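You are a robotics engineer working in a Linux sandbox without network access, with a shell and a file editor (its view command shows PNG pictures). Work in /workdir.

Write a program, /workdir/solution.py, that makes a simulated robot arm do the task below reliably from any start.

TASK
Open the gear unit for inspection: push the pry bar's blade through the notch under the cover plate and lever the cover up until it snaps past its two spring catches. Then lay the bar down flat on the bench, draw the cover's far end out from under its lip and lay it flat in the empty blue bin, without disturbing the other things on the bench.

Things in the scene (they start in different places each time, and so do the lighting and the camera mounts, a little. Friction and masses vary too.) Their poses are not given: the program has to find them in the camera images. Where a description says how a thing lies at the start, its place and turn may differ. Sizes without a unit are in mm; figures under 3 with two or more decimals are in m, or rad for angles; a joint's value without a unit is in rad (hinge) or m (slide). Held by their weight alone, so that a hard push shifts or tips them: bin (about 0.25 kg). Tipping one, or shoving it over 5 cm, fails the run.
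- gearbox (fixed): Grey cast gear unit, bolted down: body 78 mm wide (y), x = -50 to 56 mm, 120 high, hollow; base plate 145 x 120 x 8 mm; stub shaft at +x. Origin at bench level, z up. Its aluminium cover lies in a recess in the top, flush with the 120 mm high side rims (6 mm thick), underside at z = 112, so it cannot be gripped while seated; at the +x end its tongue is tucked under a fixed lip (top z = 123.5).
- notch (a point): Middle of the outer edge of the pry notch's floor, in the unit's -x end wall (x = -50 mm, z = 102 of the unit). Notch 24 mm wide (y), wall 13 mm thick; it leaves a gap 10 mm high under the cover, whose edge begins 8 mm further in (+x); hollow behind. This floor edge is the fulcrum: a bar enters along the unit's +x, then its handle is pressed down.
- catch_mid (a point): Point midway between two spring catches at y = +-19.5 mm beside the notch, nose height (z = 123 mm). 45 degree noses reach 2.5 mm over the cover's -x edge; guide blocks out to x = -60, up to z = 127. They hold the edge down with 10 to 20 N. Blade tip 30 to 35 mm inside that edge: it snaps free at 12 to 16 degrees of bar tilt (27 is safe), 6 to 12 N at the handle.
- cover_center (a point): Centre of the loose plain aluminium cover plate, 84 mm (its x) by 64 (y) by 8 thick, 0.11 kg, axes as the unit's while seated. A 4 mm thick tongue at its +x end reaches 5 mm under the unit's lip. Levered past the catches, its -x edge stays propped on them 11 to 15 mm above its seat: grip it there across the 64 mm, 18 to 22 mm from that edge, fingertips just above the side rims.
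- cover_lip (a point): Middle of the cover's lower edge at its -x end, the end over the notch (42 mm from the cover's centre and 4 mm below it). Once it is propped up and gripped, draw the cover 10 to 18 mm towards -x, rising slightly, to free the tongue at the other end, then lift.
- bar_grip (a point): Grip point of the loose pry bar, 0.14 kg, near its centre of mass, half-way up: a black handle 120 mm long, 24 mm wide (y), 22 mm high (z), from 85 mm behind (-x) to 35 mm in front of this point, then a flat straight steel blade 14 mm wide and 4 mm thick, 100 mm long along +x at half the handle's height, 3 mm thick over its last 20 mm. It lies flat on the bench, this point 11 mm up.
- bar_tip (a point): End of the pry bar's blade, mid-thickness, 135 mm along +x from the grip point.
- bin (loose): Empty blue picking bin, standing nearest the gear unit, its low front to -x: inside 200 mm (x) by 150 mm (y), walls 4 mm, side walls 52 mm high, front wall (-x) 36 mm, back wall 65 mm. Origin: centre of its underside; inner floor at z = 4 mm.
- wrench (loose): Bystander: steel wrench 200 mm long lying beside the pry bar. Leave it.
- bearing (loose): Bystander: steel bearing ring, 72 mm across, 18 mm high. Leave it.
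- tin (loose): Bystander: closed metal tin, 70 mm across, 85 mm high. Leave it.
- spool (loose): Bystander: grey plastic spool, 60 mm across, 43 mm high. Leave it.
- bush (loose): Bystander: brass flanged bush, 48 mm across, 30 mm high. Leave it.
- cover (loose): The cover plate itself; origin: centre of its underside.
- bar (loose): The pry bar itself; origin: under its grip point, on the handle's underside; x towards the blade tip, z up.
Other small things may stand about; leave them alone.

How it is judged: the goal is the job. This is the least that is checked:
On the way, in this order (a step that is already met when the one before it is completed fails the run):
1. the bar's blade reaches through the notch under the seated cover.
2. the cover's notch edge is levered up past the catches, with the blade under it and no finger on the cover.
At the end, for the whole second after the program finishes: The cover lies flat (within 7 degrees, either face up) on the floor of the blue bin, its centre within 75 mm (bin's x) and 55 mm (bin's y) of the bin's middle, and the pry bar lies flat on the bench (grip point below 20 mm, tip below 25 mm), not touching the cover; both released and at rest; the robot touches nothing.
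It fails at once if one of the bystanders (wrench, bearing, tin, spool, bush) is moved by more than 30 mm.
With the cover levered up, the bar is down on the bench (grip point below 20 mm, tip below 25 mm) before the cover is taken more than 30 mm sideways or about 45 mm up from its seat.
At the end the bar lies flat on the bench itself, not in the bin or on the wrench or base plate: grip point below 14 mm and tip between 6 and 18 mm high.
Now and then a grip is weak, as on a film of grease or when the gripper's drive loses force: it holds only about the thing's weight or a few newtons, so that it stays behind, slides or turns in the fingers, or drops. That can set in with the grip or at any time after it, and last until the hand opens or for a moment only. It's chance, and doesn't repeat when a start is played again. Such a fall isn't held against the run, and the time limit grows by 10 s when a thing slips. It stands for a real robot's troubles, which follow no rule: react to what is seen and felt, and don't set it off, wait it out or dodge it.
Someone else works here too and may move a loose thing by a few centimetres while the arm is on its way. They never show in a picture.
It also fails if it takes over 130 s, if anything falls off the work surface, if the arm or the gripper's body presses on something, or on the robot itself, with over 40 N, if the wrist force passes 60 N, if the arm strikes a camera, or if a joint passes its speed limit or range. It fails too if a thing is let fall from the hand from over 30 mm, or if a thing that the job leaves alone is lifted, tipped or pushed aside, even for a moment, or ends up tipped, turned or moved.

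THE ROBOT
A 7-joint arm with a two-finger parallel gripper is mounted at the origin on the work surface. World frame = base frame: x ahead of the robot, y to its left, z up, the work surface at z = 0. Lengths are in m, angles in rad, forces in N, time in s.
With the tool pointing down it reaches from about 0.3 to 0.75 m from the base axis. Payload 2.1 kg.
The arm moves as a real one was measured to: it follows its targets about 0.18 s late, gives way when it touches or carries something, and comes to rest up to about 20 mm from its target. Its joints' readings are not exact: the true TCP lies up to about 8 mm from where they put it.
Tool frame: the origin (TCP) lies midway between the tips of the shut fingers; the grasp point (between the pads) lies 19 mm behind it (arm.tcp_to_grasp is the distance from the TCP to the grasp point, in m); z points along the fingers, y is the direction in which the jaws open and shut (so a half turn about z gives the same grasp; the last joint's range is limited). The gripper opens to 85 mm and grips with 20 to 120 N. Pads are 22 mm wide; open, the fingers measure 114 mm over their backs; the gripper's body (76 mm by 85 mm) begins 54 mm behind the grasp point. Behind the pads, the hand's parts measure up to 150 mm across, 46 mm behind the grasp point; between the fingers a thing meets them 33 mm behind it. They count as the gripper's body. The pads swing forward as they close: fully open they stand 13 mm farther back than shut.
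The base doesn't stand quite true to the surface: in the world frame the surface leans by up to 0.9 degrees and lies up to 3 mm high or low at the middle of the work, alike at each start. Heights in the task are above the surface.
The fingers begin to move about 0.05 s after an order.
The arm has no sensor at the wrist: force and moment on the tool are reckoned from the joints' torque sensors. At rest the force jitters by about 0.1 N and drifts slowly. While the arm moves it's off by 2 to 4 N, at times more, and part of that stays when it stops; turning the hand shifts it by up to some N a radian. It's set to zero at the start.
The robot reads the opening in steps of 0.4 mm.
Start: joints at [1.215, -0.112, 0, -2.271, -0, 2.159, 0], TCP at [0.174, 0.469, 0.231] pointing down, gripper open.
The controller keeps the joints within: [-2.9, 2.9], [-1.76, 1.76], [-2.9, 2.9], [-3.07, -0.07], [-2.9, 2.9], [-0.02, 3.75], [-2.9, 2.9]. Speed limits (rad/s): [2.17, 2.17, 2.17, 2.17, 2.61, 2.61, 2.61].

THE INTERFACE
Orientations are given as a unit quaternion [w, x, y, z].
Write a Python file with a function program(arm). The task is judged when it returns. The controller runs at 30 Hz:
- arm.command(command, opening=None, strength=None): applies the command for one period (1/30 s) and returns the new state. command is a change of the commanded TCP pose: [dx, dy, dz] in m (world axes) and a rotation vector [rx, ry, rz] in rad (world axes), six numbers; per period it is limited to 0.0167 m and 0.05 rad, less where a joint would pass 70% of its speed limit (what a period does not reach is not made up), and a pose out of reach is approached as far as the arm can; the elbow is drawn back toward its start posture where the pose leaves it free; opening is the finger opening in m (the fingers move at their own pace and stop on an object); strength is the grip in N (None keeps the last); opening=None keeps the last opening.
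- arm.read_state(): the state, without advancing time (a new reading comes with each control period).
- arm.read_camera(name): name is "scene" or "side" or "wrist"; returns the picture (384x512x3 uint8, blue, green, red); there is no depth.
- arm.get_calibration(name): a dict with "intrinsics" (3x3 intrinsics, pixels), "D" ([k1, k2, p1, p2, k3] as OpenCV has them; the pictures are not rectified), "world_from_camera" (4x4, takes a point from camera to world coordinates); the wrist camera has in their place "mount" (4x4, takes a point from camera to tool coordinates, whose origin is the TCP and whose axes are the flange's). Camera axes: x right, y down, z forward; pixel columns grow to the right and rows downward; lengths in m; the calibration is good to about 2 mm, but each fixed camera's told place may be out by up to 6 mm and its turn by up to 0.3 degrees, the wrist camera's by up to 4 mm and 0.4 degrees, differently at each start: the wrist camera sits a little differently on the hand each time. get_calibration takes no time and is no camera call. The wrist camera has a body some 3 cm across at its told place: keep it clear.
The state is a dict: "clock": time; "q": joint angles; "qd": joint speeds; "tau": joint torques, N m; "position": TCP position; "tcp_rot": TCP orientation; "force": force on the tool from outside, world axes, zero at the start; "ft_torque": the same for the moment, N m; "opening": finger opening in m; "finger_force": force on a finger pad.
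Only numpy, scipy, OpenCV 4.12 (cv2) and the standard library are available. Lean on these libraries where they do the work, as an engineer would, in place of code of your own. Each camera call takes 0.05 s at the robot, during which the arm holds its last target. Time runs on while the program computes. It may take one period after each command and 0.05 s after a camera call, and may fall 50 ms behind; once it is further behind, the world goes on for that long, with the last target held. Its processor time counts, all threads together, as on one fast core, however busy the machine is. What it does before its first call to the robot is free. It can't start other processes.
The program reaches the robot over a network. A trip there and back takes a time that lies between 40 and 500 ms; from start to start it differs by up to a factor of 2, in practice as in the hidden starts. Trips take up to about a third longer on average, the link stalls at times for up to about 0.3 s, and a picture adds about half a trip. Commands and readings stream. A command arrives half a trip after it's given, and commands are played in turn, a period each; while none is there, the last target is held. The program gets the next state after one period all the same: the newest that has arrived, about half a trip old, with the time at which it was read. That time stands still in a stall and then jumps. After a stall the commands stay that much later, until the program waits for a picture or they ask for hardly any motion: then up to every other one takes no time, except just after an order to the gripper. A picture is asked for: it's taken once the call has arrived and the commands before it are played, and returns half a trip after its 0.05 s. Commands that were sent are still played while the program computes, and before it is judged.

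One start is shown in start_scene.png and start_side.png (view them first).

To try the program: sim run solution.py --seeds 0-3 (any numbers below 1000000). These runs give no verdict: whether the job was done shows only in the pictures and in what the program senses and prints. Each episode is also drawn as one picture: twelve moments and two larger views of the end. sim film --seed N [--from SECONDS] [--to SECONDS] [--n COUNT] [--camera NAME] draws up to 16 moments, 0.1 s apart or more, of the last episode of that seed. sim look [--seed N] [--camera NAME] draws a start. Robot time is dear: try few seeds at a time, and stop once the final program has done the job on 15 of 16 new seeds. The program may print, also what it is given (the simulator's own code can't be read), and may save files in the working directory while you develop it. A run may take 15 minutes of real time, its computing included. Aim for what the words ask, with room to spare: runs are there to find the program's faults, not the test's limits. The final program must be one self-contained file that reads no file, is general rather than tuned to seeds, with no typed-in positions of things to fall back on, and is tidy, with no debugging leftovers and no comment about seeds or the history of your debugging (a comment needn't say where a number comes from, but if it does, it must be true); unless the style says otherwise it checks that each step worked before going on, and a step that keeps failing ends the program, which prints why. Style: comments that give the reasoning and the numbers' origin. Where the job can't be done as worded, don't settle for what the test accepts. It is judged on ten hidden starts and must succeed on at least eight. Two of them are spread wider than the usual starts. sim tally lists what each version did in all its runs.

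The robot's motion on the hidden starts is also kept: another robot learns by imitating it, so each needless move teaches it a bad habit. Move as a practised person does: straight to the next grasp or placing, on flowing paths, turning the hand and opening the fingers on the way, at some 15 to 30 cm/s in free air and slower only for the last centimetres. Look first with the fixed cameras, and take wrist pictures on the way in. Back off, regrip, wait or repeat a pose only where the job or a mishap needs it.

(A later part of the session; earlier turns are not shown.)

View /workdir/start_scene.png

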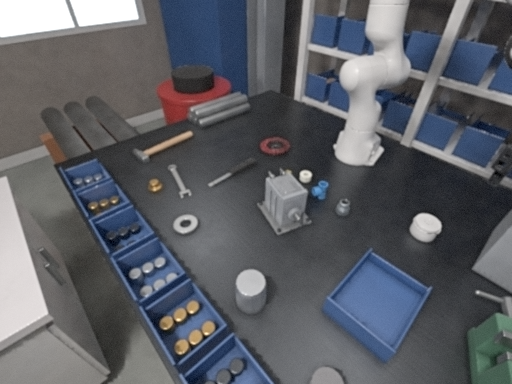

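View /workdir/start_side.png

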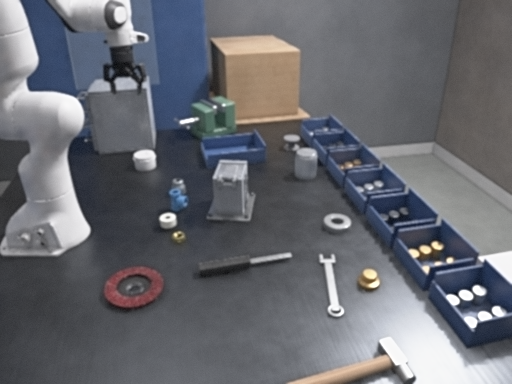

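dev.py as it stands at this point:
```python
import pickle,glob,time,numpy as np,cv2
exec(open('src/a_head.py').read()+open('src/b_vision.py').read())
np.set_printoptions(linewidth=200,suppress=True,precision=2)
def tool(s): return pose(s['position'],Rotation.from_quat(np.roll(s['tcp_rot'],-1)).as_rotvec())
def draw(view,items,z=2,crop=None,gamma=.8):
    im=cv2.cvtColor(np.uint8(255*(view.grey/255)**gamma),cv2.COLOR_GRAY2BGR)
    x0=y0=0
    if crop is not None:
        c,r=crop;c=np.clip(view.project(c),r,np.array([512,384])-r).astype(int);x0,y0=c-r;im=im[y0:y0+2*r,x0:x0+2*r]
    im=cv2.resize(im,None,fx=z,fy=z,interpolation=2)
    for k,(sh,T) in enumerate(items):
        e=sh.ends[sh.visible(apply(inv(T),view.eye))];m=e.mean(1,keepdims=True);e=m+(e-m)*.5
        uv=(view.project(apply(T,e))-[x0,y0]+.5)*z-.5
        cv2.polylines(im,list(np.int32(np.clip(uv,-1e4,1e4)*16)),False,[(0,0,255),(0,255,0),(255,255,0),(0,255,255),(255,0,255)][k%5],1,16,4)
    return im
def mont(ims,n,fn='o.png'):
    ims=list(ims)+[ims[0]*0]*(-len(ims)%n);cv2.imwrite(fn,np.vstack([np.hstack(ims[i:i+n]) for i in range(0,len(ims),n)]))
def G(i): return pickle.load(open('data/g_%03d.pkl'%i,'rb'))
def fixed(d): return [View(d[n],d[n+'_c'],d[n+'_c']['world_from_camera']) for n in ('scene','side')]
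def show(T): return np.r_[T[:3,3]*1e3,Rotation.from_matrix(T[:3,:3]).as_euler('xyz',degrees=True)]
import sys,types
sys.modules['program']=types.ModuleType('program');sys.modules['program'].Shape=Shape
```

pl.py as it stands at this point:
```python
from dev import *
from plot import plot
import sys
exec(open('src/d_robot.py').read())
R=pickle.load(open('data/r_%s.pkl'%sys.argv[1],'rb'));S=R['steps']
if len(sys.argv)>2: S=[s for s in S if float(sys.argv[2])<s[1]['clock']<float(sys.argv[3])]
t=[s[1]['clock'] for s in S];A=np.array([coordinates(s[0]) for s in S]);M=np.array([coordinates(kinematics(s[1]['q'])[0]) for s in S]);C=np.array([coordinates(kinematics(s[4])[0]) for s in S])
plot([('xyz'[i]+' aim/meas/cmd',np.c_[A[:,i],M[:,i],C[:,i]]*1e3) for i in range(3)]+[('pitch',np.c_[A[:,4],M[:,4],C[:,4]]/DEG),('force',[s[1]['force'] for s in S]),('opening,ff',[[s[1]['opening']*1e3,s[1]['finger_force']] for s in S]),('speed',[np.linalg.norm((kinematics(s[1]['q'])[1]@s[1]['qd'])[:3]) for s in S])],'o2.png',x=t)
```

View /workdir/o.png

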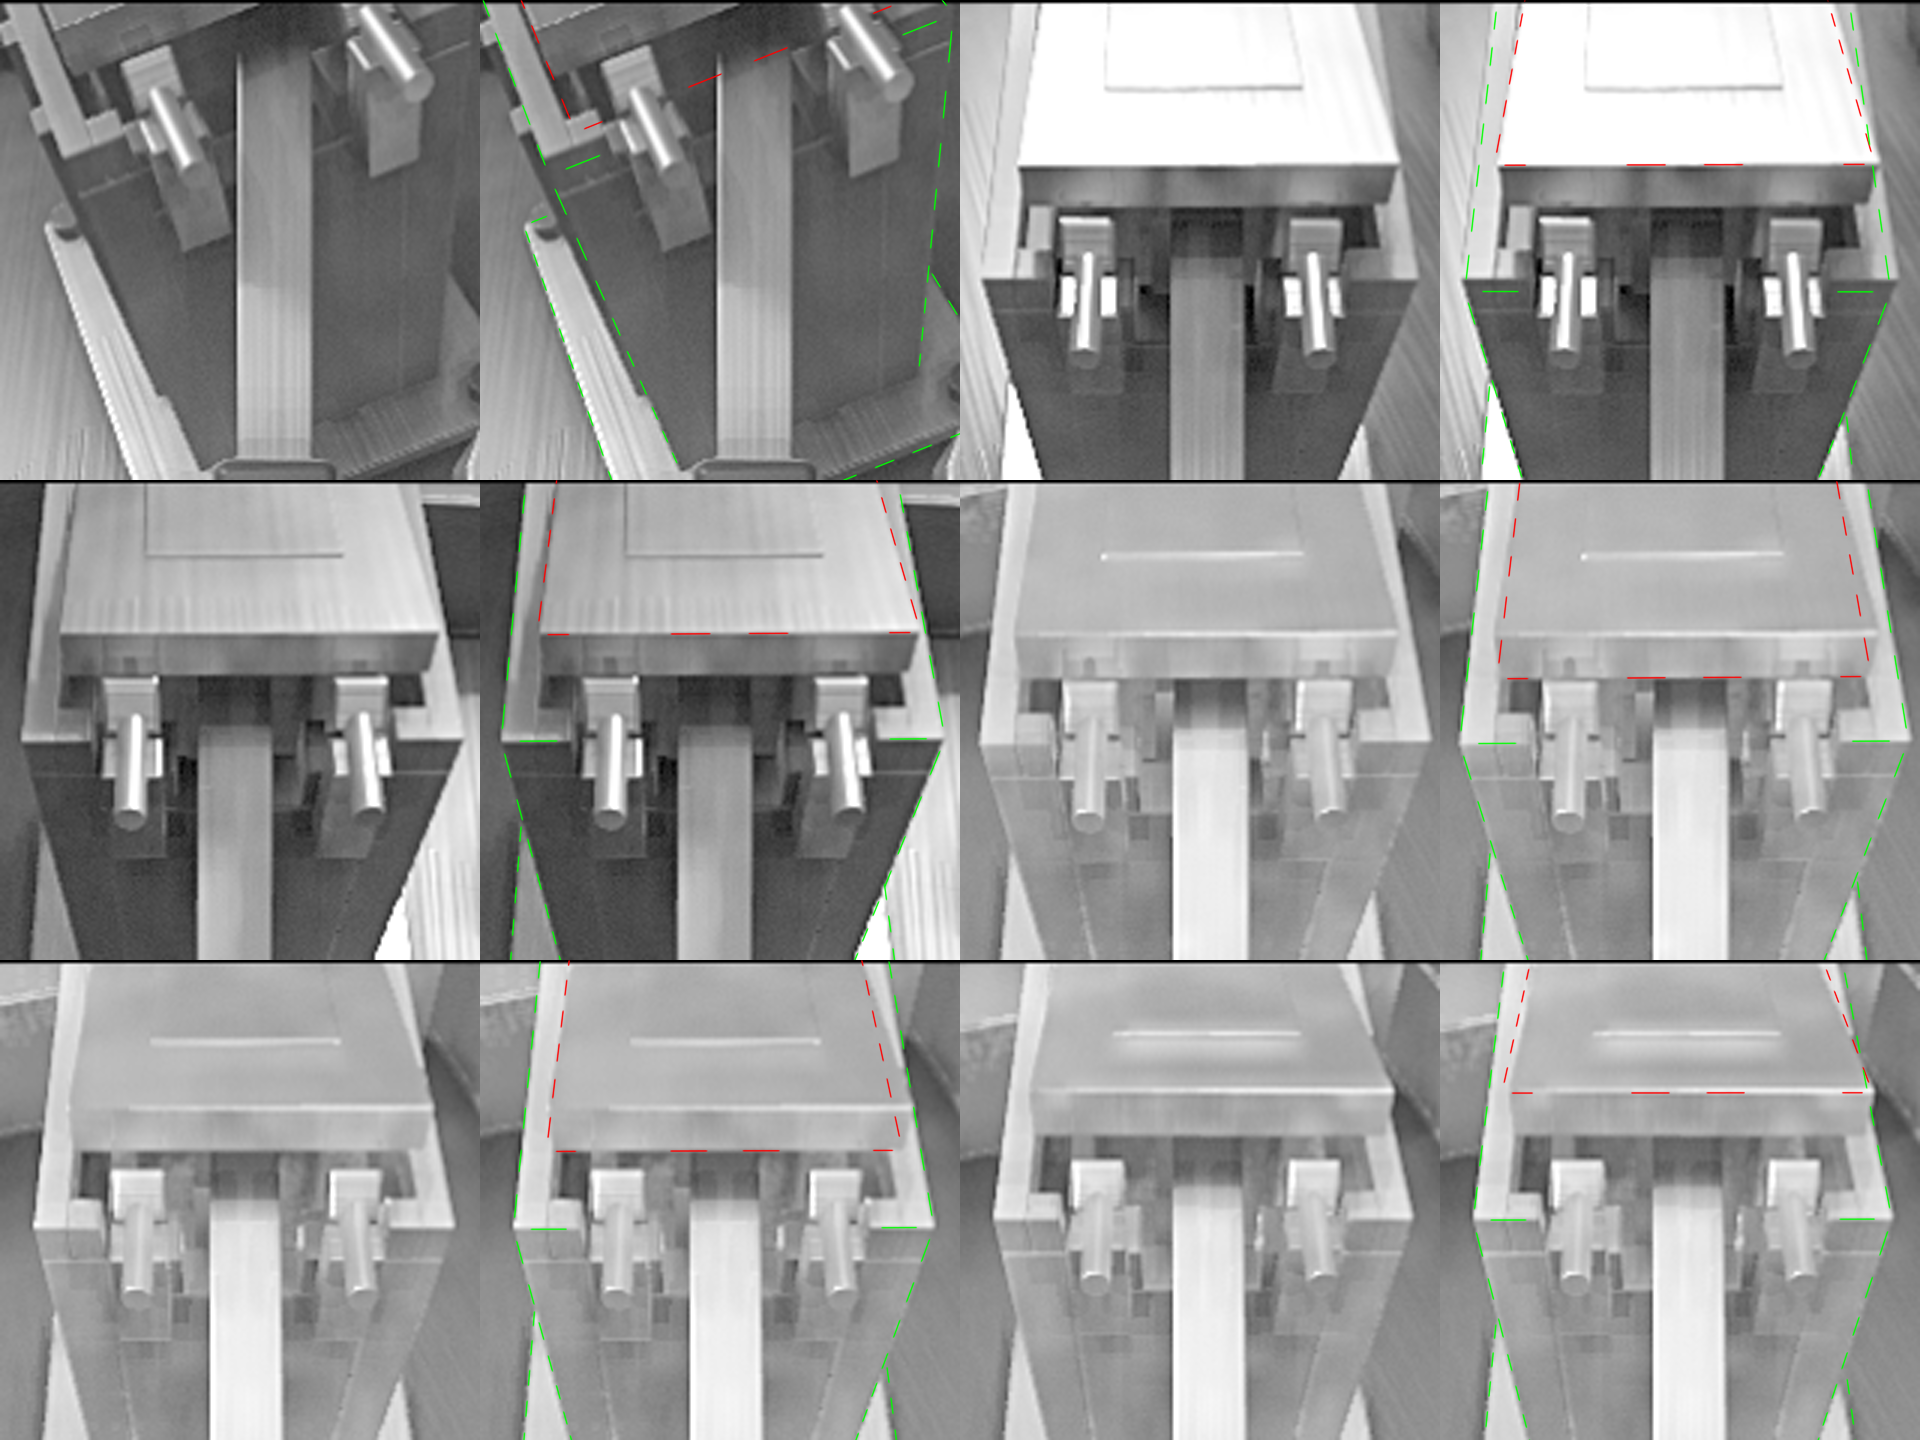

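```bash
cd /workdir; cat > z2.py <<'E'
from dev import *
ims=[]
for seed in sys.argv[1:]:
    R=pickle.load(open('data/r_%s.pkl'%seed,'rb'))
    for s in R['see']:
        if s[0]=='see_held_bar':
            p=R['pics'][s[8]];v=View(p[1],p[4],s[4]);H=[x for x in R['see'] if x[8]==s[8] and x[0]=='see_housing']
            if H: c=apply(H[0][5],[-.05,0,.1]);ims+=[draw(v,[(BLADE,s[5]),(GEARBOX,H[0][5])],4,(c,80))]
mont(ims,3)
E
python3 z2.py 4 1 3; python3 pl.py 4 24 34
```

View /workdir/o.png

View /workdir/o2.png

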